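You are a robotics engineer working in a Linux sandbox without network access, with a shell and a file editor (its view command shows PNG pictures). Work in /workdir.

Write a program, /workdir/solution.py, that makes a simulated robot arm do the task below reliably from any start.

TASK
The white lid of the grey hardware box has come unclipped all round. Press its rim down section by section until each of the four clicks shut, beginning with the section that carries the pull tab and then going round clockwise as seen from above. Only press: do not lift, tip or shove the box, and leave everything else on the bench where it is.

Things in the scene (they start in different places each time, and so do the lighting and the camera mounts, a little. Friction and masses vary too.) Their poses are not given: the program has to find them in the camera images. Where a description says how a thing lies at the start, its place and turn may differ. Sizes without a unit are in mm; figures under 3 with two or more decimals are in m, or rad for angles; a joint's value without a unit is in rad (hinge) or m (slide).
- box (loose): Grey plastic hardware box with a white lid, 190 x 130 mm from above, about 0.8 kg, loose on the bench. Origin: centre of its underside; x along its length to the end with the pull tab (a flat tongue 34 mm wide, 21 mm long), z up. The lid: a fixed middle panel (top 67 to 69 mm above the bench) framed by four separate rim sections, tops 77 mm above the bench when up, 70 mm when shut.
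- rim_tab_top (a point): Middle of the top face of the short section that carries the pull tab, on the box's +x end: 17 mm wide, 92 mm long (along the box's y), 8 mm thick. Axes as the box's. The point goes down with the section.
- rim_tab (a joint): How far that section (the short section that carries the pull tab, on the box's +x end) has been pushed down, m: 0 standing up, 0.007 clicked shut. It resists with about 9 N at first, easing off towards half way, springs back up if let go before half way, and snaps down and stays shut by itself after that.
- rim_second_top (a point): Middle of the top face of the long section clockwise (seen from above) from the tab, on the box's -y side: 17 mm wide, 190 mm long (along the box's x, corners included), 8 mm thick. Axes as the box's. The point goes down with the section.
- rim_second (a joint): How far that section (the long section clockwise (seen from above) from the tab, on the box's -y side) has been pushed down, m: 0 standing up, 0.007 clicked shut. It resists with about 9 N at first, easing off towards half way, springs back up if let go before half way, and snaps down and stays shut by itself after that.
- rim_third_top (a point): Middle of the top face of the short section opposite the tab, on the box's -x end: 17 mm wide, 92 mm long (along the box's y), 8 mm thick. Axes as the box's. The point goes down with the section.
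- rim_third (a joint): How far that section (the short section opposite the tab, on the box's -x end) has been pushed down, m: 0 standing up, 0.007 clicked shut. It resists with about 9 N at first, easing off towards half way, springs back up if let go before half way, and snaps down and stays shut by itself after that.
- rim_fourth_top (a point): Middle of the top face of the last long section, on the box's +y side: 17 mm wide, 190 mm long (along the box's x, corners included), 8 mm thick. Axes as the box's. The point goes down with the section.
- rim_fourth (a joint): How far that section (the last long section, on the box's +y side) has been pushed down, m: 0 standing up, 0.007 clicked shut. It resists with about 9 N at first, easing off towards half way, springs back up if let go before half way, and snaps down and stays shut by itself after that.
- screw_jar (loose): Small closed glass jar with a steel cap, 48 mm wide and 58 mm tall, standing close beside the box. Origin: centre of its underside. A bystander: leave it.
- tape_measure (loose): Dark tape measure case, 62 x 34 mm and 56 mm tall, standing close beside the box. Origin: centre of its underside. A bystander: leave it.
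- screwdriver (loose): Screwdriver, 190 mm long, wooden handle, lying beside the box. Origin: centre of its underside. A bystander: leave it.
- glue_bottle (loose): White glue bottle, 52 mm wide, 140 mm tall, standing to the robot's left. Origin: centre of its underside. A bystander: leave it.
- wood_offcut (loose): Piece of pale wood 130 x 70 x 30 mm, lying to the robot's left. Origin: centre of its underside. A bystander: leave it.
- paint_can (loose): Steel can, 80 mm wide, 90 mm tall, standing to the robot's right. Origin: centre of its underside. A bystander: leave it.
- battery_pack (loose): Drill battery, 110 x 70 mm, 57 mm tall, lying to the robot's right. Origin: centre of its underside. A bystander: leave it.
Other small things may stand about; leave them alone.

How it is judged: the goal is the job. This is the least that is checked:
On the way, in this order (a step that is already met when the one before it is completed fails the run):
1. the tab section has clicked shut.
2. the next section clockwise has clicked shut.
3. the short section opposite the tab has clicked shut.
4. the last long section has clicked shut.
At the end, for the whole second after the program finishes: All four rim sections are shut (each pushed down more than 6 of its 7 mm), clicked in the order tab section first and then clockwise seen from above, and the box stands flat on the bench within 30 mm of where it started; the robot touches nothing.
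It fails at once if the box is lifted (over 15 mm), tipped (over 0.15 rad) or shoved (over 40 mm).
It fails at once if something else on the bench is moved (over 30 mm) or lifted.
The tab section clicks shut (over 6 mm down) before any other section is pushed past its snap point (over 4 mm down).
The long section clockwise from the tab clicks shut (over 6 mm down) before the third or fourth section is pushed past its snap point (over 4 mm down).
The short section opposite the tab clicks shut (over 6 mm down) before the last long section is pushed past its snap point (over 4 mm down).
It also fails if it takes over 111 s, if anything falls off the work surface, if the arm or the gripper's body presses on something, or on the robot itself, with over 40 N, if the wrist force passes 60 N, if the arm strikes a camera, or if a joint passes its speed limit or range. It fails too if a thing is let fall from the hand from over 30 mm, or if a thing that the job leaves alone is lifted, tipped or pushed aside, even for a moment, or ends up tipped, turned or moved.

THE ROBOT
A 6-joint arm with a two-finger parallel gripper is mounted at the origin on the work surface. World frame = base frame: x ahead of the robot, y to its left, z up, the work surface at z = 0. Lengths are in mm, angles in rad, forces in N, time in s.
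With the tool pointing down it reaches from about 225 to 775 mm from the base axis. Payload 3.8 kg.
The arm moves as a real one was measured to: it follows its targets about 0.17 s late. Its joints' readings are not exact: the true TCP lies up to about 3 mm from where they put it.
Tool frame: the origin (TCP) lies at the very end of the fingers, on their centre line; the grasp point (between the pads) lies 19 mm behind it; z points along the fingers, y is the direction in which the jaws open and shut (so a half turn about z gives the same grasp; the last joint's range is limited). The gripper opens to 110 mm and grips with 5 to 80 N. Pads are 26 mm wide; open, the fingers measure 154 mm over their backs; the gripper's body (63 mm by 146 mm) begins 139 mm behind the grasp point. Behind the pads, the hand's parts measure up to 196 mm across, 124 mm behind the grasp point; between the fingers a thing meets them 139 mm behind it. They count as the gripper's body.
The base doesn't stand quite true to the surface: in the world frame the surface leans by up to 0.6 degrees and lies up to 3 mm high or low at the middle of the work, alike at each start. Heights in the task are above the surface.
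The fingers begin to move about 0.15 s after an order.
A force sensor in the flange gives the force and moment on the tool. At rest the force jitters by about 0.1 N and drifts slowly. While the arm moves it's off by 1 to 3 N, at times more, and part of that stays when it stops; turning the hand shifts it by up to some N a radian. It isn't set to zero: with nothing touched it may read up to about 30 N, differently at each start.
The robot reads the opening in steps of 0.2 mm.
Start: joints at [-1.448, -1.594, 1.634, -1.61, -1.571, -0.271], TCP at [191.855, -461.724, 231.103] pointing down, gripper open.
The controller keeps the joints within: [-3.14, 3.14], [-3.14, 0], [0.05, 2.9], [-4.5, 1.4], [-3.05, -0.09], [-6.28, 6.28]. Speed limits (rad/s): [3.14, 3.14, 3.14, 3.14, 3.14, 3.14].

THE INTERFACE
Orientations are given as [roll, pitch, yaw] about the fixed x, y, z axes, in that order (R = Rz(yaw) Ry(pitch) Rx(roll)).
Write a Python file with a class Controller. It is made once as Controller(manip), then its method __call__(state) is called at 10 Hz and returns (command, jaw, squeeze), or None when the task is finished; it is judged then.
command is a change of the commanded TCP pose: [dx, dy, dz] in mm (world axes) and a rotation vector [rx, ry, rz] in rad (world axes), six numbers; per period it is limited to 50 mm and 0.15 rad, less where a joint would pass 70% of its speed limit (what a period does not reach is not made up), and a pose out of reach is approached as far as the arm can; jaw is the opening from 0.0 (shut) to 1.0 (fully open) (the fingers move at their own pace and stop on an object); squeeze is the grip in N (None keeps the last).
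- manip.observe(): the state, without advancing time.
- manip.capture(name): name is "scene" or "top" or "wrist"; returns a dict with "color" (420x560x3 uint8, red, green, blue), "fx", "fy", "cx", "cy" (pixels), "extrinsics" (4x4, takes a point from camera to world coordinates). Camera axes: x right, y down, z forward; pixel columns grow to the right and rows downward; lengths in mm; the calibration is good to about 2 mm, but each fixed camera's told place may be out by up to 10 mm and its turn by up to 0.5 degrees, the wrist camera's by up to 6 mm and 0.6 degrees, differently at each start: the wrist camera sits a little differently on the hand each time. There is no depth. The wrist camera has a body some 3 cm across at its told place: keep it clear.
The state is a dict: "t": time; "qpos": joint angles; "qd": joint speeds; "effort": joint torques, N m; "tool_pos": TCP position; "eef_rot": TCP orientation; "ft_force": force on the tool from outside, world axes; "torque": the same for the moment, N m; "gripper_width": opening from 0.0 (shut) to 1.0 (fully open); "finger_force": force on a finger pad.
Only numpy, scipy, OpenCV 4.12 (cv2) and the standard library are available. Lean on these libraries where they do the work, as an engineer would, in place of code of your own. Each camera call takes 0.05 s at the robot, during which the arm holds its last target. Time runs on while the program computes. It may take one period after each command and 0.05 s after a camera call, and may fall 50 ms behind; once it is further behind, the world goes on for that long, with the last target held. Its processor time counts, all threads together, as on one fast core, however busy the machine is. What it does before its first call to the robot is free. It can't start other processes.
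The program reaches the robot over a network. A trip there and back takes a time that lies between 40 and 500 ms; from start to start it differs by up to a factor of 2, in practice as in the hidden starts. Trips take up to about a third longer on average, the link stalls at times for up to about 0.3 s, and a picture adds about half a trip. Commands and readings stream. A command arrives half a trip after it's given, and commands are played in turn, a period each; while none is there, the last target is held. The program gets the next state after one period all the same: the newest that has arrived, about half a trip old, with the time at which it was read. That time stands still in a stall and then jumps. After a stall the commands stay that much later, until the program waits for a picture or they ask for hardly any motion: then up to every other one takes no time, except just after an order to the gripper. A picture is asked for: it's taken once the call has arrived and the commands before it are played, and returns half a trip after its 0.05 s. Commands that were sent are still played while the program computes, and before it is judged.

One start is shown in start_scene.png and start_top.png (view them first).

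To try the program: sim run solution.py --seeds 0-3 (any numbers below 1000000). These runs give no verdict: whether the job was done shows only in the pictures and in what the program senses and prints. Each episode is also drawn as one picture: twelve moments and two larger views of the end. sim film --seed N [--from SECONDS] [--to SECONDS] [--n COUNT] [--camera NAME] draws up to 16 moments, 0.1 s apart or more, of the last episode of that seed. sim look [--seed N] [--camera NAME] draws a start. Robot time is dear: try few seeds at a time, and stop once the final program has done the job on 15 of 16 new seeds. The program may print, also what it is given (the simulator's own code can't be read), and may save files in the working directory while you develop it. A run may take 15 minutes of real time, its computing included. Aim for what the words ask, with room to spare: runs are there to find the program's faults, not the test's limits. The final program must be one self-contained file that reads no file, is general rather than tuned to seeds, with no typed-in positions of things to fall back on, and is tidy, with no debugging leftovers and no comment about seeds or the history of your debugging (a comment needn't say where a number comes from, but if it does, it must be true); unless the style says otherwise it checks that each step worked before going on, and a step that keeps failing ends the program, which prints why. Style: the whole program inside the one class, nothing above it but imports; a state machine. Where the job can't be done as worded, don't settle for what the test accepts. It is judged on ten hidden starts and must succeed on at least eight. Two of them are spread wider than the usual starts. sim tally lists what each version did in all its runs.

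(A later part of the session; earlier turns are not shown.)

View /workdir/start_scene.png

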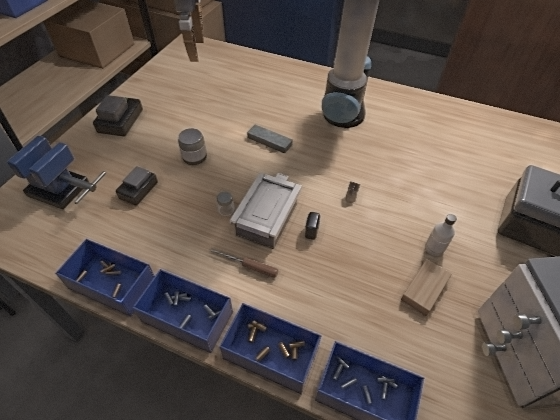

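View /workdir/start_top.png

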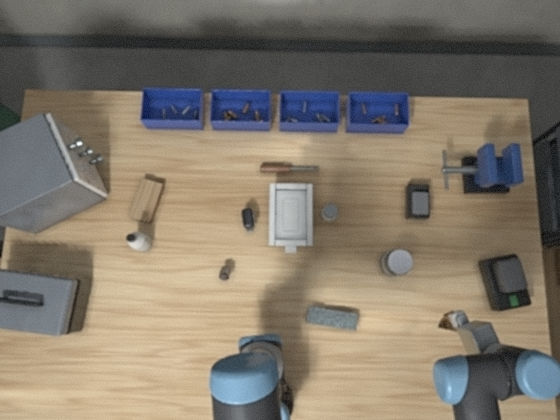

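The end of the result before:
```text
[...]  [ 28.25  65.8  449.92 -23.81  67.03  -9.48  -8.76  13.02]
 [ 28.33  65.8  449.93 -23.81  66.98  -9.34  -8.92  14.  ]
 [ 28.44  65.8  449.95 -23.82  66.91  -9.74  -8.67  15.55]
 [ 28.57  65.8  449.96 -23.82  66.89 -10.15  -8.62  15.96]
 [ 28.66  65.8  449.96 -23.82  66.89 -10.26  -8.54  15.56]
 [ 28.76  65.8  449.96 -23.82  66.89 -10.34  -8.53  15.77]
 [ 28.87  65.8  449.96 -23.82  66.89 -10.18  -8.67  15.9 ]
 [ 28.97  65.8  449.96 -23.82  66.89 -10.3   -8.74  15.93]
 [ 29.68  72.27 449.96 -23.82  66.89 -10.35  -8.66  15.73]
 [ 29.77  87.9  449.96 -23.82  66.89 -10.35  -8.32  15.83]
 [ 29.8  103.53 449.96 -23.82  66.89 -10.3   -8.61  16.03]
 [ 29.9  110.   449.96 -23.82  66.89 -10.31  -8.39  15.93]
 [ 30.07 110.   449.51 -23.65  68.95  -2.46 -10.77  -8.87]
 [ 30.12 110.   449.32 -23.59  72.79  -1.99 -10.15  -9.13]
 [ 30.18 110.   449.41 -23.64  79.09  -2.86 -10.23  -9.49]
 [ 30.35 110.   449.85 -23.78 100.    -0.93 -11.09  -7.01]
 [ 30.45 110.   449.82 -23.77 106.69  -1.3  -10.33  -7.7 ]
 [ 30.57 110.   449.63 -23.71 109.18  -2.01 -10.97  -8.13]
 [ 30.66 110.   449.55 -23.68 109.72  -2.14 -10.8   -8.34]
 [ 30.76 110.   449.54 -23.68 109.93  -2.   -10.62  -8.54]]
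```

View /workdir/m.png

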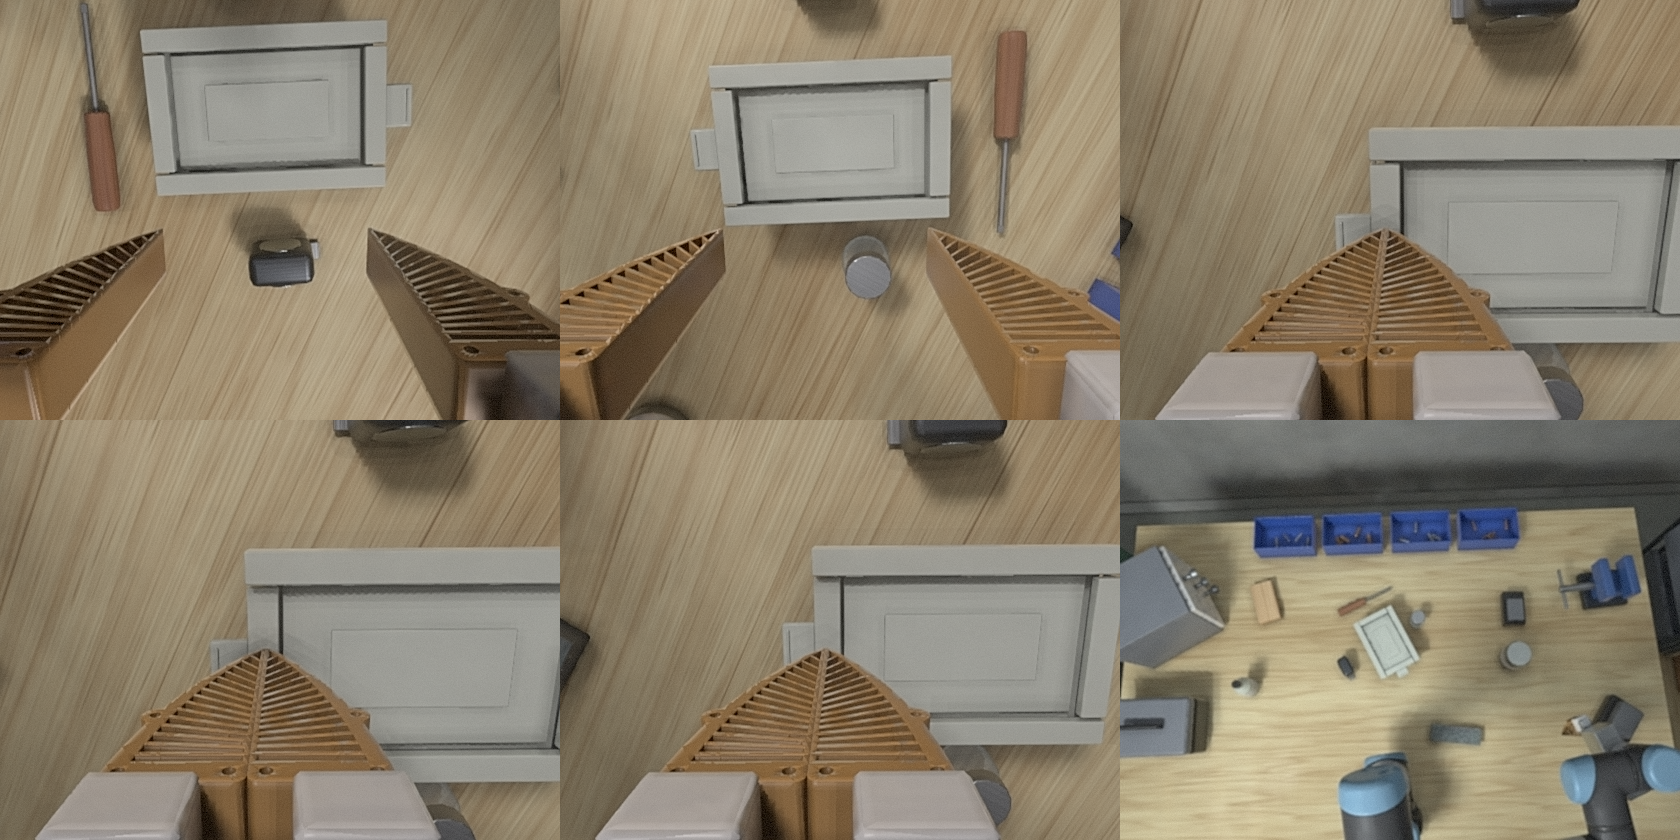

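```bash
cd /workdir; cat > solution.py <<'E'
from collections import deque

import cv2
import numpy as np


class Controller:
    """Clicks the four rim sections of the box lid shut, tab first, then clockwise.

    States: locate -> view (twice) -> [approach -> tare -> press -> confirm] for each
    section -> inspect. All free motion runs through the states follow and settle.
    The tool always points down, so a pose is (x, y, z, yaw). Units: mm, rad, N, s.
    """

    # The lid, in the box's frame.
    HALF_LENGTH, HALF_WIDTH = 95.0, 65.0
    TAB_LENGTH, TAB_WIDTH = 21.0, 34.0
    RIM_WIDTH, RIM_HEIGHT, RIM_STROKE = 17.0, 77.0, 7.0
    # Name, direction from the centre and distance to the outer edge, in pressing order.
    SECTIONS = (("tab", 0.0, HALF_LENGTH), ("second", -np.pi / 2, HALF_WIDTH),
                ("third", np.pi, HALF_LENGTH), ("fourth", np.pi / 2, HALF_WIDTH))

    # Vision.
    MIN_MATCH = 0.5           # outline score, 1 for a perfect match
    VIEW_HEIGHT = 220.0
    VIEW_OFFSET = 60.0        # TCP beside the box centre, so the camera is over the lid
    VIEW_REACH = (260.0, 760.0)

    # Motion. Steps are per control period.
    MOVE_STEP, TURN_STEP = 25.0, 0.12
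    HOVER = 30.0              # above the rim, between sections
    FIRST_GAP, LATER_GAP = 11.0, 5.0   # above the rim, before and after its height is felt
    FAST_STEP, SLOW_STEP = 0.2, 0.1

    # Pressing.
    TOUCH_FORCE = 3.0
    SEATED_FORCE = 13.0       # more than a section resists with on its way down
    BLOCKED_FORCE = 22.0
    TOOL_STIFFNESS = 15.0     # N/mm: give that the joint readings do not show
    STROKE_TOLERANCE = 1.5

    MAX_TRIES = 3
    DEADLINE = 104.0

    def __init__(self, manip):
        self.manip = manip
        self.state = self.locate
        self.obs = None
        self.fresh = True         # whether this period brought a new reading
        self.pose = None          # commanded pose
        self.step = np.zeros(4)
        self.jaw = 1.0
        self.failures = {}
        self.leaving = False

        self.goals, self.path, self.after_move = [], deque(), None
        self.waited = 0

        self.box = None           # x, y, yaw
        self.views = []           # (viewing pose, box pose as seen from it)
        self.rim_z = self.RIM_HEIGHT
        self.section = 0
        self.readings, self.force_zero = [], 0.0
        self.touch_z = None       # where the section was first felt
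        self.stop_z = None        # where it came to a firm stop

    def __call__(self, state):
        self.fresh = self.obs is None or state["t"] > self.obs["t"]
        self.obs = state
        if self.pose is None:
            self.pose = np.append(state["tool_pos"], state["eef_rot"][2])
        self.step = np.zeros(4)
        if state["t"] > self.DEADLINE and not self.leaving:
            self.give_up("out of time")
        self.state()
        if self.state is None:
            return None
        dx, dy, dz, turn = self.step
        return [dx, dy, dz, 0.0, 0.0, turn], self.jaw, 20.0

    # ------------------------------------------------------------ states: finding the box

    def locate(self):
        """Find the box roughly with the top camera."""
        score, box = self.match_lid(self.manip.capture("top"), np.arange(150.0, 900.0, 5.0),
                                    np.arange(-550.0, 550.0, 5.0), np.radians(np.arange(0, 360, 6)))
        if score < self.MIN_MATCH:
            self.retry("locate", f"no lid in the top picture (match {score:.2f})", self.locate)
            return
        self.box = box
        self.survey()

    def survey(self):
        """Take the open hand to the first of two viewing poses."""
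        self.views = []
        goal = self.view_pose(self.nearest_yaw(self.box[2] + np.pi / 2))
        goals = [goal]
        if self.pose[2] < self.VIEW_HEIGHT - 1.0:
            goals.insert(0, self.at_height(self.VIEW_HEIGHT))
        self.move(goals, self.view)

    def view(self):
        """Measure the box from two poses half a turn apart: the camera's mounting error cancels."""
        if not self.jaw_at(1.0):
            return
        score, seen = self.look()
        if score < self.MIN_MATCH:
            self.retry("view", f"no lid in the wrist picture (match {score:.2f})", self.survey)
            return
        self.views.append((self.pose.copy(), seen))
        if len(self.views) == 1:
            self.move([self.view_pose(self.pose[3] + np.pi * self.unwinding())], self.view)
            return
        first = self.views[0][1]
        gap = np.append(seen[:2] - first[:2], self.wrap(seen[2] - first[2]))
        if np.hypot(*gap[:2]) > 30.0 or abs(gap[2]) > 0.07:
            self.retry("view", "the two wrist views disagree", self.survey)
            return
        self.box = first + gap / 2
        print(f"box at ({self.box[0]:.1f}, {self.box[1]:.1f}) mm, "
              f"yaw {np.degrees(self.wrap(self.box[2])):.1f} deg, match {score:.2f}")
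        self.state = self.approach

    # ------------------------------------------------------------ states: pressing

    def approach(self):
        """Bring the shut fingertips just above the section's middle, their edge along it."""
        _, direction, edge = self.SECTIONS[self.section]
        outward = self.box[2] + direction
        x, y = self.box[:2] + (edge - self.RIM_WIDTH / 2) * self.heading(outward)
        yaw = self.nearest_yaw(outward + np.pi / 2)
        hover = self.rim_z + self.HOVER
        start = self.rim_z + (self.LATER_GAP if self.section else self.FIRST_GAP)
        goals = [(x, y, hover, yaw), (x, y, start, yaw)]
        if self.pose[2] < hover:
            goals.insert(0, self.at_height(hover))
        self.jaw = 0.0
        self.readings, self.touch_z = [], None
        self.move(goals, self.tare)

    def tare(self):
        """Zero the force reading at rest."""
        if self.jaw_at(0.0) and self.fresh:
            self.readings.append(self.obs["ft_force"][2])
            if len(self.readings) == 5:
                self.force_zero = np.median(self.readings)
                self.state = self.press

    def press(self):
        """Go down slowly until the section has made its stroke and stands firm."""
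        force = self.push()
        level = self.obs["tool_pos"][2] + force / self.TOOL_STIFFNESS
        if self.touch_z is None and force > self.TOUCH_FORCE:
            self.touch_z = level
        stroke = 0.0 if self.touch_z is None else self.touch_z - level

        if force > self.SEATED_FORCE and abs(stroke - self.RIM_STROKE) < self.STROKE_TOLERANCE:
            self.ease_off(level)
        elif force > self.BLOCKED_FORCE:
            # A section shut by an earlier try has no stroke left: judge it by its height.
            tried_before = self.SECTIONS[self.section][0] in self.failures
            if tried_before and abs(self.rim_z - self.RIM_STROKE - level) < 2.5:
                self.ease_off(level)
            else:
                self.press_failed(f"blocked after {stroke:.1f} mm")
        elif stroke > self.RIM_STROKE + 3.0 or level < self.rim_z - self.RIM_STROKE - self.FIRST_GAP:
            self.press_failed("no firm stop under the fingertips")
        elif self.fresh:
            near_stop = self.touch_z is not None and self.pose[2] < self.touch_z - self.RIM_STROKE
            slow = near_stop or force > self.TOUCH_FORCE
            self.command(self.at_height(self.pose[2] - (self.SLOW_STEP if slow else self.FAST_STEP)))

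    def confirm(self):
        """With the fingertips most of the way back up, a shut section no longer pushes on them."""
        if self.fresh:
            self.readings.append(self.push())
        if len(self.readings) < 3:
            return
        if np.median(self.readings) > self.TOUCH_FORCE:
            self.press_failed("it sprang back")
            return
        print(f"{self.SECTIONS[self.section][0]} section shut: "
              f"stroke {self.touch_z - self.stop_z:.1f} mm, stop at z = {self.stop_z:.1f} mm")
        self.rim_z = self.stop_z + self.RIM_STROKE
        self.section += 1
        if self.section < len(self.SECTIONS):
            self.state = self.approach
        else:
            self.leaving = True
            x, y, z, yaw = self.views[-1][0]
            self.move([self.at_height(self.rim_z + self.HOVER), (x, y, z, yaw)], self.inspect)

    def inspect(self):
        """From the last viewing pose, see whether the box is still where it was."""
        if not self.jaw_at(1.0):
            return
        score, seen = self.look()
        if score < self.MIN_MATCH:
            print("all four sections shut, but the box was not found again to check its place")
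        else:
            shift = np.linalg.norm(seen[:2] - self.views[-1][1][:2])
            print(f"all four sections shut; the box moved {shift:.1f} mm")
        self.finish()

    def finish(self):
        self.state = None

    # ------------------------------------------------------------ states: free motion

    def follow(self):
        """Send the planned path, one pose per period."""
        self.command(self.path.popleft())
        if not self.path:
            self.waited = 0
            self.state = self.settle

    def settle(self):
        """Wait until the arm has arrived; if it stays short, plan again from where it is."""
        error = np.append(self.obs["tool_pos"] - self.pose[:3],
                          self.wrap(self.obs["eef_rot"][2] - self.pose[3]))
        self.waited += 1
        if np.linalg.norm(error[:3]) < 0.3 and abs(error[3]) < 0.003:
            self.waited = 0
            self.state = self.after_move
        elif self.waited > 35:
            self.pose = self.pose + error
            if self.leaving:
                print("the arm did not reach its parting pose")
                self.finish()
            else:
                self.retry("move", "the arm did not reach its goal", self.resume)

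    def resume(self):
        self.move(self.goals[-1:], self.after_move)

    # ------------------------------------------------------------ transitions

    def move(self, goals, then):
        """Plan smooth straight legs through the goals, to be followed by the state `then`."""
        self.goals, self.after_move, self.path = goals, then, deque()
        start = self.pose
        for goal in goals:
            leg = np.asarray(goal) - start
            periods = max(np.linalg.norm(leg[:3]) / self.MOVE_STEP, abs(leg[3]) / self.TURN_STEP)
            count = max(int(np.ceil(periods * np.pi / 2)), 5)
            blend = (1 - np.cos(np.linspace(0, np.pi, count + 1)[1:])) / 2
            self.path.extend(start + share * leg for share in blend)
            start = start + leg
        self.state = self.follow

    def ease_off(self, stop_z):
        self.stop_z, self.readings = stop_z, []
        self.move([self.at_height(stop_z + self.RIM_STROKE - 1.5)], self.confirm)

    def press_failed(self, why):
        self.retry(self.SECTIONS[self.section][0], why, self.survey)

    def retry(self, step, why, state):
        self.failures[step] = self.failures.get(step, 0) + 1
        if self.failures[step] >= self.MAX_TRIES:
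            self.give_up(f"step '{step}' failed {self.MAX_TRIES} times: {why}")
        else:
            print(f"step '{step}' failed, trying again: {why}")
            self.state = state

    def give_up(self, why):
        print(f"stopping with {self.section} of 4 sections shut: {why}")
        self.leaving = True
        self.move([self.at_height(self.VIEW_HEIGHT)], self.finish)

    # ------------------------------------------------------------ arm helpers

    def command(self, pose):
        self.step, self.pose = pose - self.pose, pose

    def at_height(self, z):
        return np.array([self.pose[0], self.pose[1], z, self.pose[3]])

    def push(self):
        return self.obs["ft_force"][2] - self.force_zero

    def jaw_at(self, opening):
        """Order an opening and tell whether the fingers have reached it."""
        self.jaw = opening
        if abs(self.obs["gripper_width"] - opening) < 0.03:
            return True
        self.waited += 1
        if self.waited > 40:
            self.give_up("the fingers do not move")
        return False

    def unwinding(self):
        """The sense of yaw that turns the last joint towards the middle of its range."""
        return 1.0 if self.obs["qpos"][5] > 0 else -1.0

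    def nearest_yaw(self, yaw):
        """`yaw`, give or take half turns, near the present one; close calls unwind the wrist."""
        wanted = self.pose[3] + 0.3 * self.unwinding()
        return wanted + self.wrap(2 * (yaw - wanted)) / 2

    def view_pose(self, yaw):
        place = self.box[:2] + self.VIEW_OFFSET * self.heading(yaw)
        radius = np.linalg.norm(place)
        return np.array([*(place * np.clip(radius, *self.VIEW_REACH) / radius), self.VIEW_HEIGHT, yaw])

    @staticmethod
    def heading(angle):
        return np.array([np.cos(angle), np.sin(angle)])

    @staticmethod
    def wrap(angle):
        return (angle + np.pi) % (2 * np.pi) - np.pi

    # ------------------------------------------------------------ vision

    def look(self):
        """Match the lid in a wrist picture near its known pose, with the tab at either end."""
        span = np.arange(-170.0, 170.0, 1.25)
        yaws = self.box[2] + np.radians(np.arange(-7.0, 7.5, 1.0))
        return self.match_lid(self.manip.capture("wrist"), self.box[0] + span, self.box[1] + span,
                              np.concatenate([yaws, yaws + np.pi]))

    def match_lid(self, shot, xs, ys, yaws):
        """Best score and pose of the lid's outline on the world grid xs, ys at rim height."""
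        pale = self.paleness(shot, xs, ys)
        cell, band = xs[1] - xs[0], 14.0
        half = int((self.HALF_LENGTH + self.TAB_LENGTH + band + 5.0) / cell)
        gx, gy = np.meshgrid(*[np.arange(-half, half + 1, dtype=np.float32) * cell] * 2)
        best = (-np.inf, None)
        for yaw in yaws:
            c, s = self.heading(yaw)
            along, across = c * gx + s * gy, np.abs(c * gy - s * gx)
            body = np.maximum(np.abs(along) - self.HALF_LENGTH, across - self.HALF_WIDTH)
            tab = np.maximum(np.abs(along - self.HALF_LENGTH) - self.TAB_LENGTH,
                             across - self.TAB_WIDTH / 2)
            distance = np.minimum(body, tab)
            # Pale just inside the outline counts for a pose, pale just outside against it.
            weight = np.clip(-distance / cell, -1, 1) * np.clip(1 - np.abs(distance) / band, 0, 1)
            inside, outside = np.maximum(weight, 0), np.maximum(-weight, 0)
            kernel = (inside / inside.sum() - outside / outside.sum()).astype(np.float32)
            scores = cv2.filter2D(pale, -1, kernel, borderType=cv2.BORDER_CONSTANT)
            _, score, _, (col, row) = cv2.minMaxLoc(scores)
            if score > best[0]:
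                best = (score, np.array([xs[col], ys[row], yaw]))
        return best

    def paleness(self, shot, xs, ys):
        """Map of the plane at rim height: 1 where it is lighter-hued than the bench and not dark."""
        gx, gy = np.meshgrid(xs, ys)
        camera = np.asarray(shot["extrinsics"])
        points = (np.dstack([gx, gy, np.full_like(gx, self.RIM_HEIGHT)]) - camera[:3, 3]) @ camera[:3, :3]
        pixels = points[..., :2] / points[..., 2:] * [shot["fx"], shot["fy"]] + [shot["cx"], shot["cy"]]
        colour = cv2.remap(shot["color"], pixels.astype(np.float32), None, cv2.INTER_LINEAR,
                           borderMode=cv2.BORDER_REPLICATE).astype(np.float32) + 1.0
        relative = colour / np.median(colour.reshape(-1, 3), axis=0)
        red, blue = relative[..., 0], relative[..., 2]
        return np.clip((blue / red - 1.05) / 0.28, 0, 1) * np.clip((red - 0.4) / 0.25, 0, 1)
E
cat > off.py <<'E'
import pickle,numpy as np,cv2,time
from solution import Controller
c=Controller(None); d=pickle.load(open('data/p1.pkl','rb'))
class M:
    def capture(s,n): return s.x
c.manip=M(); top=dict(d['top'])
for f in [f'pics/look_{i}.png' for i in range(6,0,-1)]:
    top['color']=cv2.imread(f)[...,::-1].copy(); t=time.process_time()
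    r=c.match_lid(top,np.arange(150.0, 900.0, 5.0),np.arange(-550.0, 550.0, 5.0), np.radians(np.arange(0, 360, 6))); print(r,time.process_time()-t)
c.box=r[1]; ims=[]
for k in('w0','w1'):
    c.manip.x=d[k]; t=time.process_time(); print(c.look(),time.process_time()-t)
    sp=np.arange(-170,170,1.25); ims.append(c.paleness(d[k],c.box[0]+sp,c.box[1]+sp)*255)
cv2.imwrite('m.png',cv2.resize(np.hstack(ims).astype('uint8'),None,fx=2,fy=2))
E
python3 off.py
```

View /workdir/m.png

```text
(0.7228602766990662, array([ 5.55000000e+02, -1.10000000e+02,  1.04719755e-01])) 0.99222214
(0.7724353671073914, array([455.        , 175.        ,   4.39822972])) 0.9431775349999998
(0.7572616934776306, array([615.        , 110.        ,   2.19911486])) 0.9408715750000001
(0.7552053332328796, array([ 620.        , -120.        ,    0.73303829])) 0.9463849390000001
(0.7822622656822205, array([605.       ,  55.       ,   6.0737458])) 0.9639083829999997
(0.7241598963737488, array([520.        ,  25.        ,   3.56047167])) 0.9418290539999994
(0.8176791667938232, array([531.25      ,  18.75      ,   3.59537826])) 1.2855278980000007
(0.8583993911743164, array([523.75      ,   8.75      ,   3.59537826])) 1.257301066000001
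```

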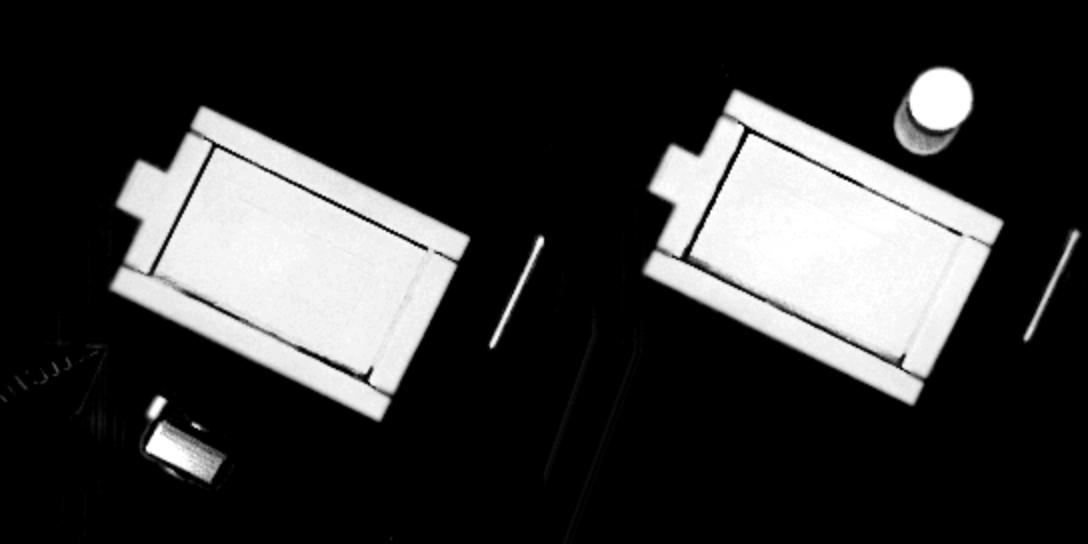

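```bash
cd /workdir; sed -i 's/MIN_MATCH = 0.5 /MIN_MATCH = 0.4 /' solution.py
cat > wrap.txt <<'E'

import pickle
Base=Controller
class Controller(Base):
    def __init__(s,m):
        super().__init__(m); s.log=[]; s.pics=[]
    def confirm(s):
        if not s.readings: s.pics.append(s.manip.capture('wrist')['color'])
        super().confirm()
    def __call__(s,st):
        n=s.state.__name__; k=s.section
        r=super().__call__(st)
        s.log.append((n,k,st['t'],s.pose[2],st['tool_pos'][2],*st['ft_force'],s.force_zero,st['qpos'][5]))
        if r is None: pickle.dump((s.log,s.pics),open('data/run_%d_%d.pkl'%tuple(s.box[:2]),'wb'))
        return r
E
cat solution.py wrap.txt > dev.py; sim run dev.py --seeds 2-5
cat > show.py <<'E'
import pickle,glob,numpy as np,cv2,sys
rows=[]
for f in sorted(glob.glob('data/run_*')):
    L,P=pickle.load(open(f,'rb')); print(f,'q6',min(l[9] for l in L),max(l[9] for l in L))
    for k in range(4):
        print(k,' '.join('%.0f'%(l[7]-l[8]) for l in L if l[0]=='press' and l[1]==k),'| confirm',['%.1f'%(l[7]-l[8]) for l in L if l[0]=='confirm' and l[1]==k])
    rows.append(np.hstack([p[60:360,90:450,::-1] for p in P[:4]]))
cv2.imwrite('m.png',np.vstack(rows))
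E
python3 show.py
```

View /workdir/m.png

```text
seed 2: ran (84.57 s, 0.97 s of it while the program computed)
  peaks (forces smoothed over 0.04 s; joint_speed as a share of its limit): {'wrist_N': 18.17, 'joint_speed': 0.41}
  printed:
    box at (615.0, 36.9) mm, yaw -17.0 deg, match 0.88
    tab section shut: stroke 7.2 mm, stop at z = 67.0 mm
    second section shut: stroke 7.0 mm, stop at z = 67.5 mm
    third section shut: stroke 6.6 mm, stop at z = 67.9 mm
    fourth section shut: stroke 7.1 mm, stop at z = 67.5 mm
    all four sections shut; the box moved 2.6 mm
seed 3: ran (85.5 s, 1.31 s of it while the program computed)
  peaks (forces smoothed over 0.04 s; joint_speed as a share of its limit): {'wrist_N': 18.21, 'joint_speed': 0.38}
  printed:
    box at (616.9, -104.4) mm, yaw 49.0 deg, match 0.92
    tab section shut: stroke 7.2 mm, stop at z = 67.0 mm
    second section shut: stroke 7.2 mm, stop at z = 66.9 mm
    third section shut: stroke 7.1 mm, stop at z = 67.5 mm
    fourth section shut: stroke 7.1 mm, stop at z = 67.5 mm
    all four sections shut; the box moved 2.0 mm
seed 4: ran (92.55 s, 1.07 s of it while the program computed)
  peaks (forces smoothed over 0.04 s; joint_speed as a share of its limit): {'wrist_N': 21.56, 'joint_speed': 0.4}
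  printed:
    box at (612.5, 118.8) mm, yaw 136.0 deg, match 0.49
    tab section shut: stroke 7.0 mm, stop at z = 67.9 mm
    second section shut: stroke 7.2 mm, stop at z = 67.4 mm
    third section shut: stroke 7.1 mm, stop at z = 67.1 mm
    fourth section shut: stroke 7.0 mm, stop at z = 67.7 mm
    all four sections shut; the box moved 2.5 mm
seed 5: ran (87.69 s, 1.07 s of it while the program computed)
  peaks (forces smoothed over 0.04 s; joint_speed as a share of its limit): {'wrist_N': 21.57, 'joint_speed': 0.42}
  printed:
    box at (463.1, 164.4) mm, yaw -113.0 deg, match 0.90
    tab section shut: stroke 7.1 mm, stop at z = 68.6 mm
    second section shut: stroke 7.0 mm, stop at z = 68.8 mm
    third section shut: stroke 7.0 mm, stop at z = 68.4 mm
    fourth section shut: stroke 7.1 mm, stop at z = 68.1 mm
    all four sections shut; the box moved 2.7 mm
seed 2 drawn, picture: /workdir/pics/film_6_2.png
seed 3 drawn, picture: /workdir/pics/film_6_3.png
seed 4 drawn, picture: /workdir/pics/film_6_4.png
seed 5 drawn, picture: /workdir/pics/film_6_5.png
4 run
data/run_463_164.pkl q6 -2.856468 0.6134040000000001
0 -0 -0 0 -0 -0 0 0 -0 0 -1 -1 -0 -0 -0 -0 -0 -0 0 -0 0 0 0 0 0 0 0 0 0 0 0 1 1 1 1 0 1 1 0 0 0 0 1 1 1 1 1 1 0 1 1 1 0 0 1 0 0 0 1 0 0 0 0 -1 -0 -0 0 0 0 0 0 2 2 5 6 8 10 3 3 4 5 7 7 8 7 0 0 -0 -0 0 -0 -0 0 0 -0 0 0 -0 -0 -0 0 -0 -0 1 0 0 -0 -0 0 0 0 0 0 1 2 3 4 4 5 6 8 9 9 11 12 12 12 13 | confirm ['-0.2', '-0.2', '-0.7']
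1 0 -0 -0 -0 0 0 -0 -0 -0 -0 -0 0 -0 -0 -0 0 0 -0 -0 -0 -0 0 -0 -1 -0 -0 0 -0 -0 -0 0 -0 1 3 4 4 5 7 7 8 9 0 1 1 1 1 1 1 1 1 2 3 4 5 1 0 0 0 0 -0 0 0 0 -0 -0 -0 -0 -0 -0 -0 -0 1 1 2 3 4 4 5 6 7 7 8 10 11 12 13 14 | confirm ['-0.9', '-0.4', '-0.6']
2 0 -0 0 -0 -0 -0 0 -0 0 0 0 1 0 1 1 1 1 1 1 1 1 1 1 0 0 0 0 0 0 -0 0 -0 0 -0 0 2 3 4 5 3 6 9 9 1 1 1 1 1 2 2 3 4 5 5 5 -0 -0 -0 -0 -1 -1 -1 -1 -0 -0 0 -0 0 -0 -0 0 -0 0 0 0 1 2 2 2 3 4 5 6 6 7 7 8 9 9 10 11 11 12 13 | confirm ['-0.3', '-0.2', '-0.1']
3 0 0 -0 0 0 -0 -0 -0 -0 -0 -1 -0 -0 -0 0 0 -0 -0 0 -0 -0 -0 -0 -1 -1 -1 -1 -1 -1 -1 -1 -1 -0 1 2 4 5 6 7 8 10 0 -1 -0 -0 -0 0 1 1 2 3 4 5 -0 -0 -0 -0 -0 0 -1 -0 -1 -0 -1 -1 -1 -1 -1 -1 -1 -1 -1 -0 -0 1 1 2 3 5 4 4 6 7 8 9 9 10 11 12 12 13 14 | confirm ['0.0', '0.1', '-0.0']
data/run_612_118.pkl q6 -0.9153 2.440992
0 -0 -0 0 0 -0 -0 -0 -0 -0 0 0 0 -0 0 -0 0 0 -0 0 -0 0 0 -0 -0 0 0 0 -0 0 0 0 0 0 0 1 0 0 0 1 1 1 1 1 0 0 0 0 0 0 -0 0 -0 -0 0 0 0 0 0 0 0 0 0 0 0 0 0 -0 -0 -0 0 0 -0 0 1 3 3 5 6 8 3 6 6 6 7 8 2 2 2 1 2 1 1 1 0 0 0 1 0 1 -0 0 0 0 -0 -0 -0 -0 1 0 0 0 0 1 2 2 3 3 3 5 5 6 7 7 8 9 10 10 10 11 12 13 14 | confirm ['-1.4', '-1.4', '-1.6']
1 0 0 0 0 0 0 0 -0 -0 -0 1 0 0 0 0 0 1 1 1 1 1 1 1 1 1 1 1 1 1 1 1 0 1 1 0 2 3 4 5 6 6 7 7 10 6 3 3 3 3 3 4 5 5 5 6 6 1 0 0 1 0 0 1 1 1 0 0 1 1 1 0 1 1 1 1 2 1 1 1 1 1 2 2 3 3 4 5 5 5 6 7 8 8 9 9 11 11 11 12 12 13 14 | confirm ['0.3', '0.7', '0.7']
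2 0 0 0 0 -0 -0 0 -0 0 0 0 0 0 -0 -0 0 0 1 1 1 1 0 1 -0 0 0 1 1 1 1 1 1 1 1 1 2 3 4 5 6 7 9 9 5 6 6 6 7 7 8 8 1 0 0 0 1 1 0 0 0 0 0 0 0 1 0 1 1 1 1 1 1 1 1 1 1 1 1 3 3 4 4 5 5 6 6 7 7 8 8 8 9 10 11 11 12 12 14 | confirm ['-0.2', '-0.3', '-0.4']
3 0 -0 -0 0 -0 0 -0 -0 0 0 -0 0 -0 -1 -0 -0 -0 -0 -0 -1 -0 -0 -1 0 -1 -1 -1 -0 -1 1 1 3 4 5 6 7 7 1 1 2 2 3 3 4 4 5 5 -1 -1 -1 -1 -1 -1 -1 -1 -1 -1 -0 -0 -1 -1 -1 -0 -0 -1 -1 -1 -1 -1 -1 0 1 2 2 3 4 4 5 6 6 6 7 9 9 10 11 12 12 13 | confirm ['-1.1', '-0.8', '-1.0']
data/run_615_36.pkl q6 -1.515648 1.81944
0 0 0 0 0 0 0 1 1 1 0 -0 0 1 0 0 0 1 -0 -0 -0 0 -0 0 -0 -0 -0 0 0 0 1 1 1 0 0 1 1 0 0 0 0 0 0 0 0 1 -0 0 0 -0 -1 -0 -0 -0 -1 -0 -0 -0 -0 0 -0 -0 -0 0 0 0 0 0 -0 0 1 0 0 0 0 0 0 1 1 3 4 5 5 7 8 10 10 5 6 6 6 7 7 8 9 9 9 1 0 0 0 -0 -0 0 0 0 0 0 1 0 0 -0 -0 -0 0 0 1 0 0 0 1 0 1 1 2 2 3 3 4 4 5 5 6 6 7 7 8 9 9 10 10 11 12 13 13 14 | confirm ['-0.0', '-0.2', '0.1']
1 0 -0 0 0 -0 -0 0 0 0 0 -0 0 0 0 0 1 1 0 0 0 0 0 -0 0 0 0 0 -0 1 2 3 4 2 3 4 4 5 6 7 8 8 -1 -0 -0 -0 -1 -0 -0 0 -0 -1 -1 -1 -0 -1 -0 -1 -0 -0 0 0 0 1 0 1 0 -0 1 1 2 2 3 4 5 5 5 7 7 8 9 9 10 11 11 12 12 13 14 | confirm ['-0.3', '-0.8', '-1.0']
2 -0 -0 -0 0 -0 0 -0 0 0 0 -0 0 0 -0 -0 -0 -0 -1 -1 -0 -1 -0 -0 0 -0 -0 -0 0 1 2 2 2 3 4 5 6 6 8 8 -0 0 1 1 1 0 0 0 -0 0 0 -0 -0 -0 -0 -0 -0 -0 0 -0 -0 -0 1 0 -0 -0 0 1 1 3 4 5 6 7 7 8 9 9 11 11 13 13 | confirm ['-0.4', '-0.4', '-0.4']
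3 0 0 0 0 -0 -0 0 0 0 0 0 0 1 1 1 0 1 1 1 1 1 1 1 1 1 1 1 1 1 1 1 1 1 3 4 5 4 5 6 7 7 8 8 9 10 10 11 2 2 1 2 2 2 3 4 5 6 7 2 2 2 2 2 2 2 2 2 2 2 2 2 1 1 1 2 1 2 3 3 3 4 5 5 6 6 7 8 9 9 10 10 11 12 12 13 | confirm ['0.6', '0.7', '0.5']
data/run_616_-104.pkl q6 -2.83866 0.367476
0 0 0 -0 0 -0 0 0 0 -0 0 -0 0 1 0 1 -0 -0 0 0 0 0 0 0 1 0 0 1 0 1 1 0 1 0 1 1 0 0 0 -0 0 -0 -0 0 1 1 0 1 0 1 1 0 1 1 1 -0 0 1 0 0 0 0 0 1 1 0 0 0 1 0 1 1 0 0 0 1 1 2 3 4 5 6 7 8 9 10 10 10 4 4 4 5 5 5 6 7 7 7 8 8 9 9 0 0 0 0 0 0 1 0 -0 0 0 -0 0 0 0 0 -0 -0 0 0 0 0 1 1 2 2 3 3 3 4 5 6 6 7 7 8 9 9 10 11 11 12 13 13 | confirm ['-0.5', '0.1', '0.2']
1 -0 0 -0 0 -0 0 -0 -0 -0 -0 -0 0 0 0 -0 -0 -0 -0 -0 -1 0 0 -0 -0 -0 0 -0 -1 -0 0 1 2 3 4 5 6 7 8 9 9 10 10 10 -0 -0 0 -0 0 0 0 -0 -0 -1 0 1 2 3 4 -0 -1 -1 -1 -1 -1 -1 -1 -1 -1 -1 -1 -0 1 1 2 3 3 3 4 5 5 6 6 7 8 8 9 9 10 11 11 11 12 13 14 | confirm ['-0.5', '-0.5', '-0.5']
2 0 -0 0 0 0 0 1 0 0 -0 -0 0 0 -0 1 0 0 1 1 1 1 1 1 1 1 1 2 1 2 4 5 6 7 8 9 10 10 11 1 0 0 -0 0 0 0 1 2 3 4 5 6 1 1 1 0 1 1 1 1 1 1 1 1 1 0 1 1 1 1 0 1 2 3 4 4 5 6 6 7 8 8 9 9 10 11 12 13 14 | confirm ['0.2', '0.6', '0.5']
3 -0 -0 -0 -0 0 -0 -0 -0 -1 -0 -1 -0 0 0 0 -1 0 -0 -0 -0 0 -0 -0 -1 -0 -0 -0 -0 -0 -0 0 1 3 3 1 2 3 4 4 5 5 7 8 9 0 1 1 0 1 1 1 1 0 0 -0 -0 -1 -0 -0 -0 -0 -1 -0 -0 0 -0 -0 -0 0 0 1 2 3 3 4 4 5 6 6 7 8 8 10 10 11 12 12 13 | confirm ['-1.3', '-1.4', '-1.3']
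```

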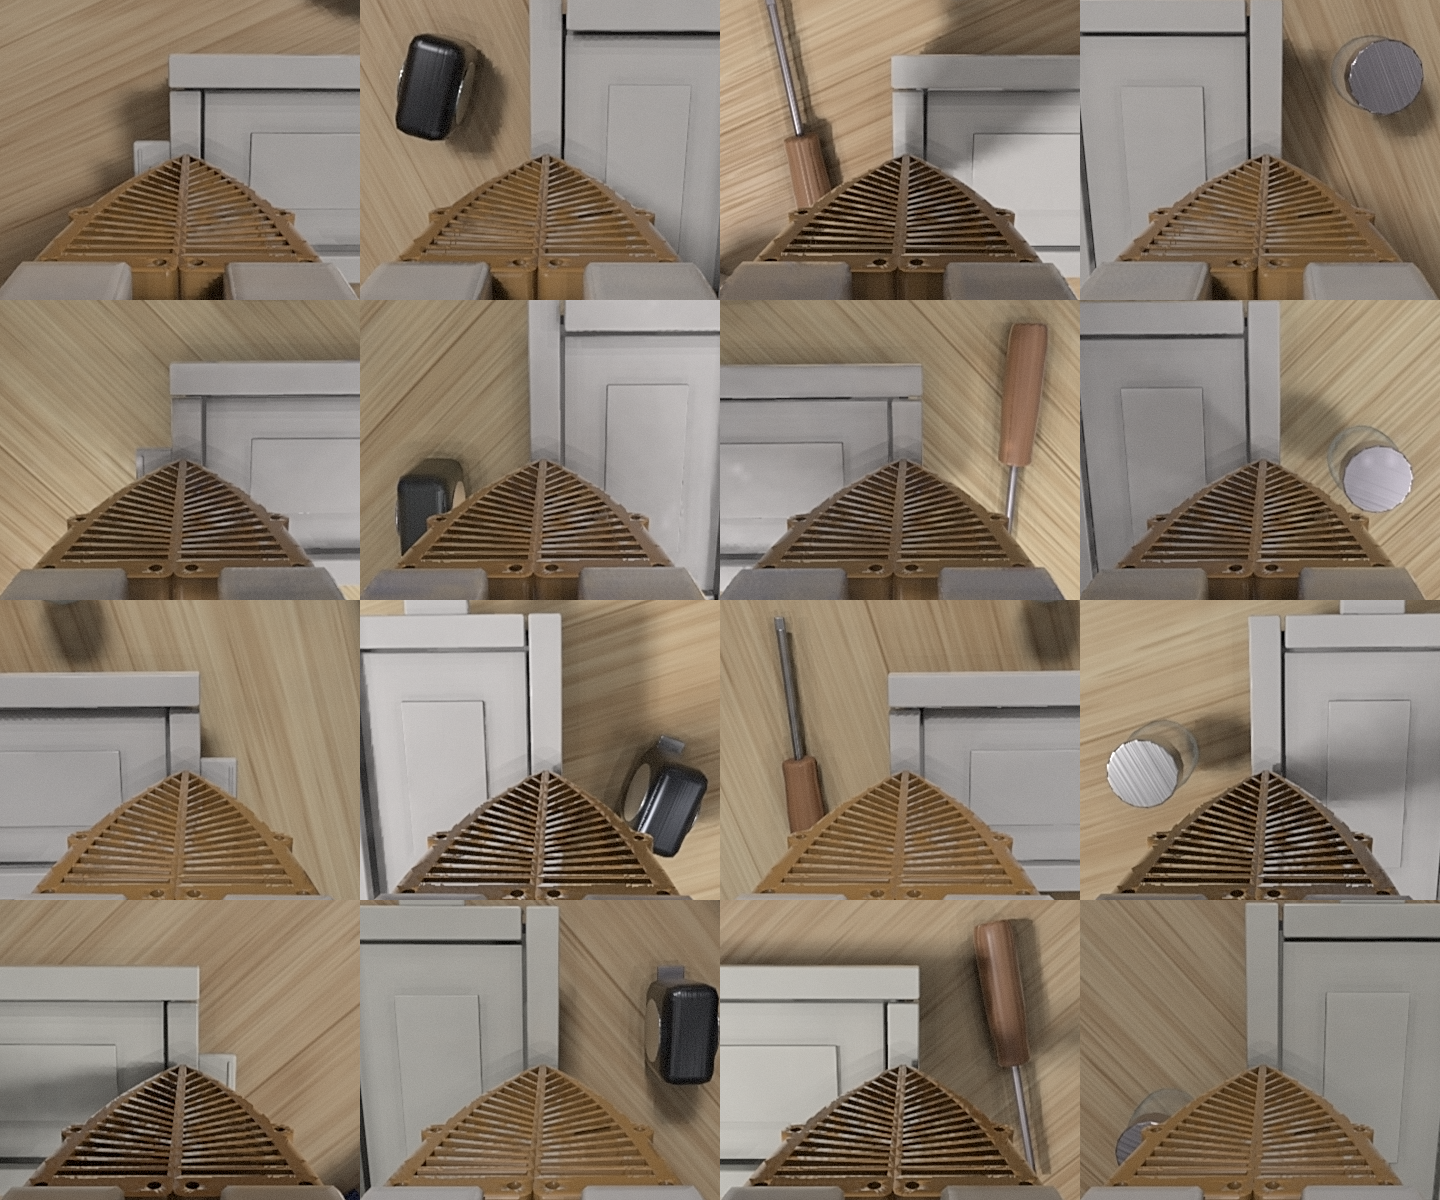

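```bash
cd /workdir; sim film --seed 4 --from 6 --to 18 --n 9 --camera wrist
```

View /workdir/pics/film_6_4.png

```text
picture: /workdir/pics/part_0_4.png
```

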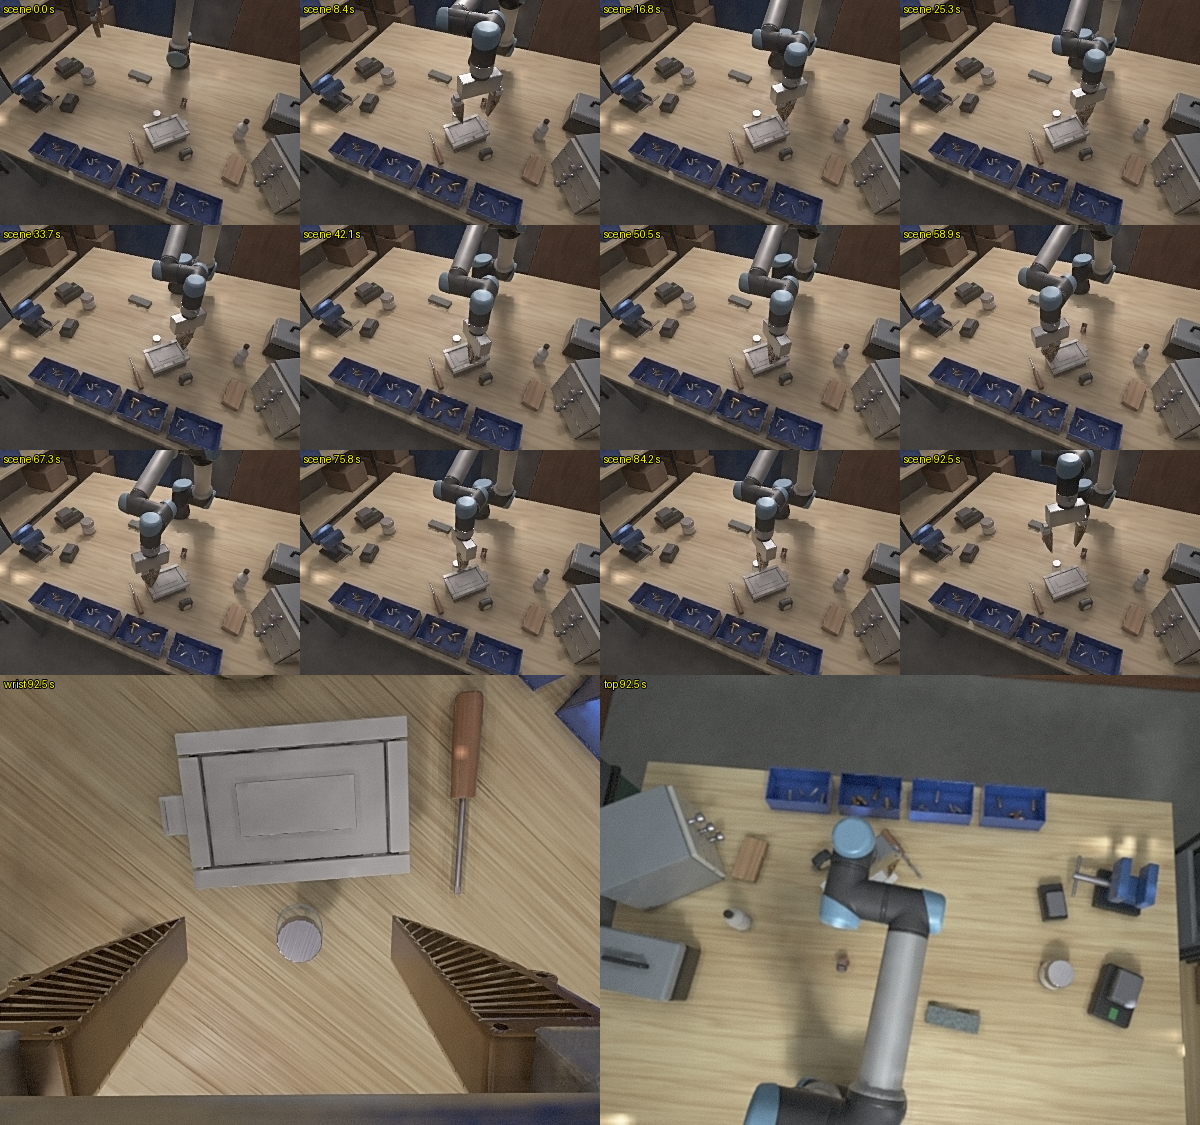

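View /workdir/pics/part_0_4.png

```bash
cd /workdir; python3 -c "
import cv2,numpy as np
im=cv2.imread('pics/film_6_4.png')[675:1095,:600,::-1].astype(float)
for n,(x,y) in dict(lid=(300,45),lid2=(400,120),lid3=(300,195),w=(300,20),w2=(440,120),w3=(140,80),w4=(230,230),w5=(380,230)).items():
    c=im[y-3:y+4,x-3:x+4].mean((0,1)); print(n,c.round(),(c[2]/c[0]).round(2))
"
```

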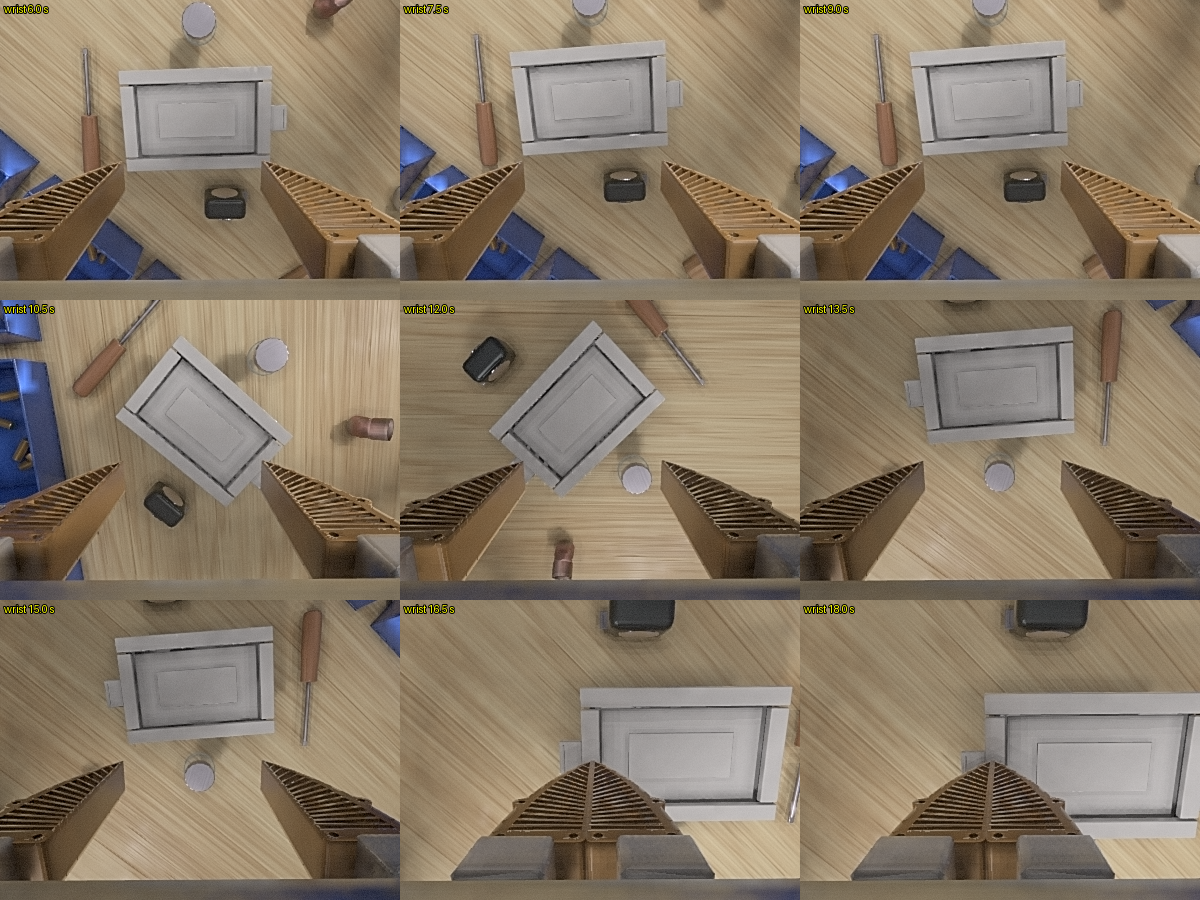

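```text
lid [105.  94.  77.] 0.74
lid2 [156. 152. 151.] 0.97
lid3 [148. 144. 143.] 0.97
w [120. 106.  85.] 0.71
w2 [136. 119.  93.] 0.69
w3 [124. 111.  89.] 0.72
w4 [150. 132. 105.] 0.7
w5 [158. 140. 112.] 0.71
```

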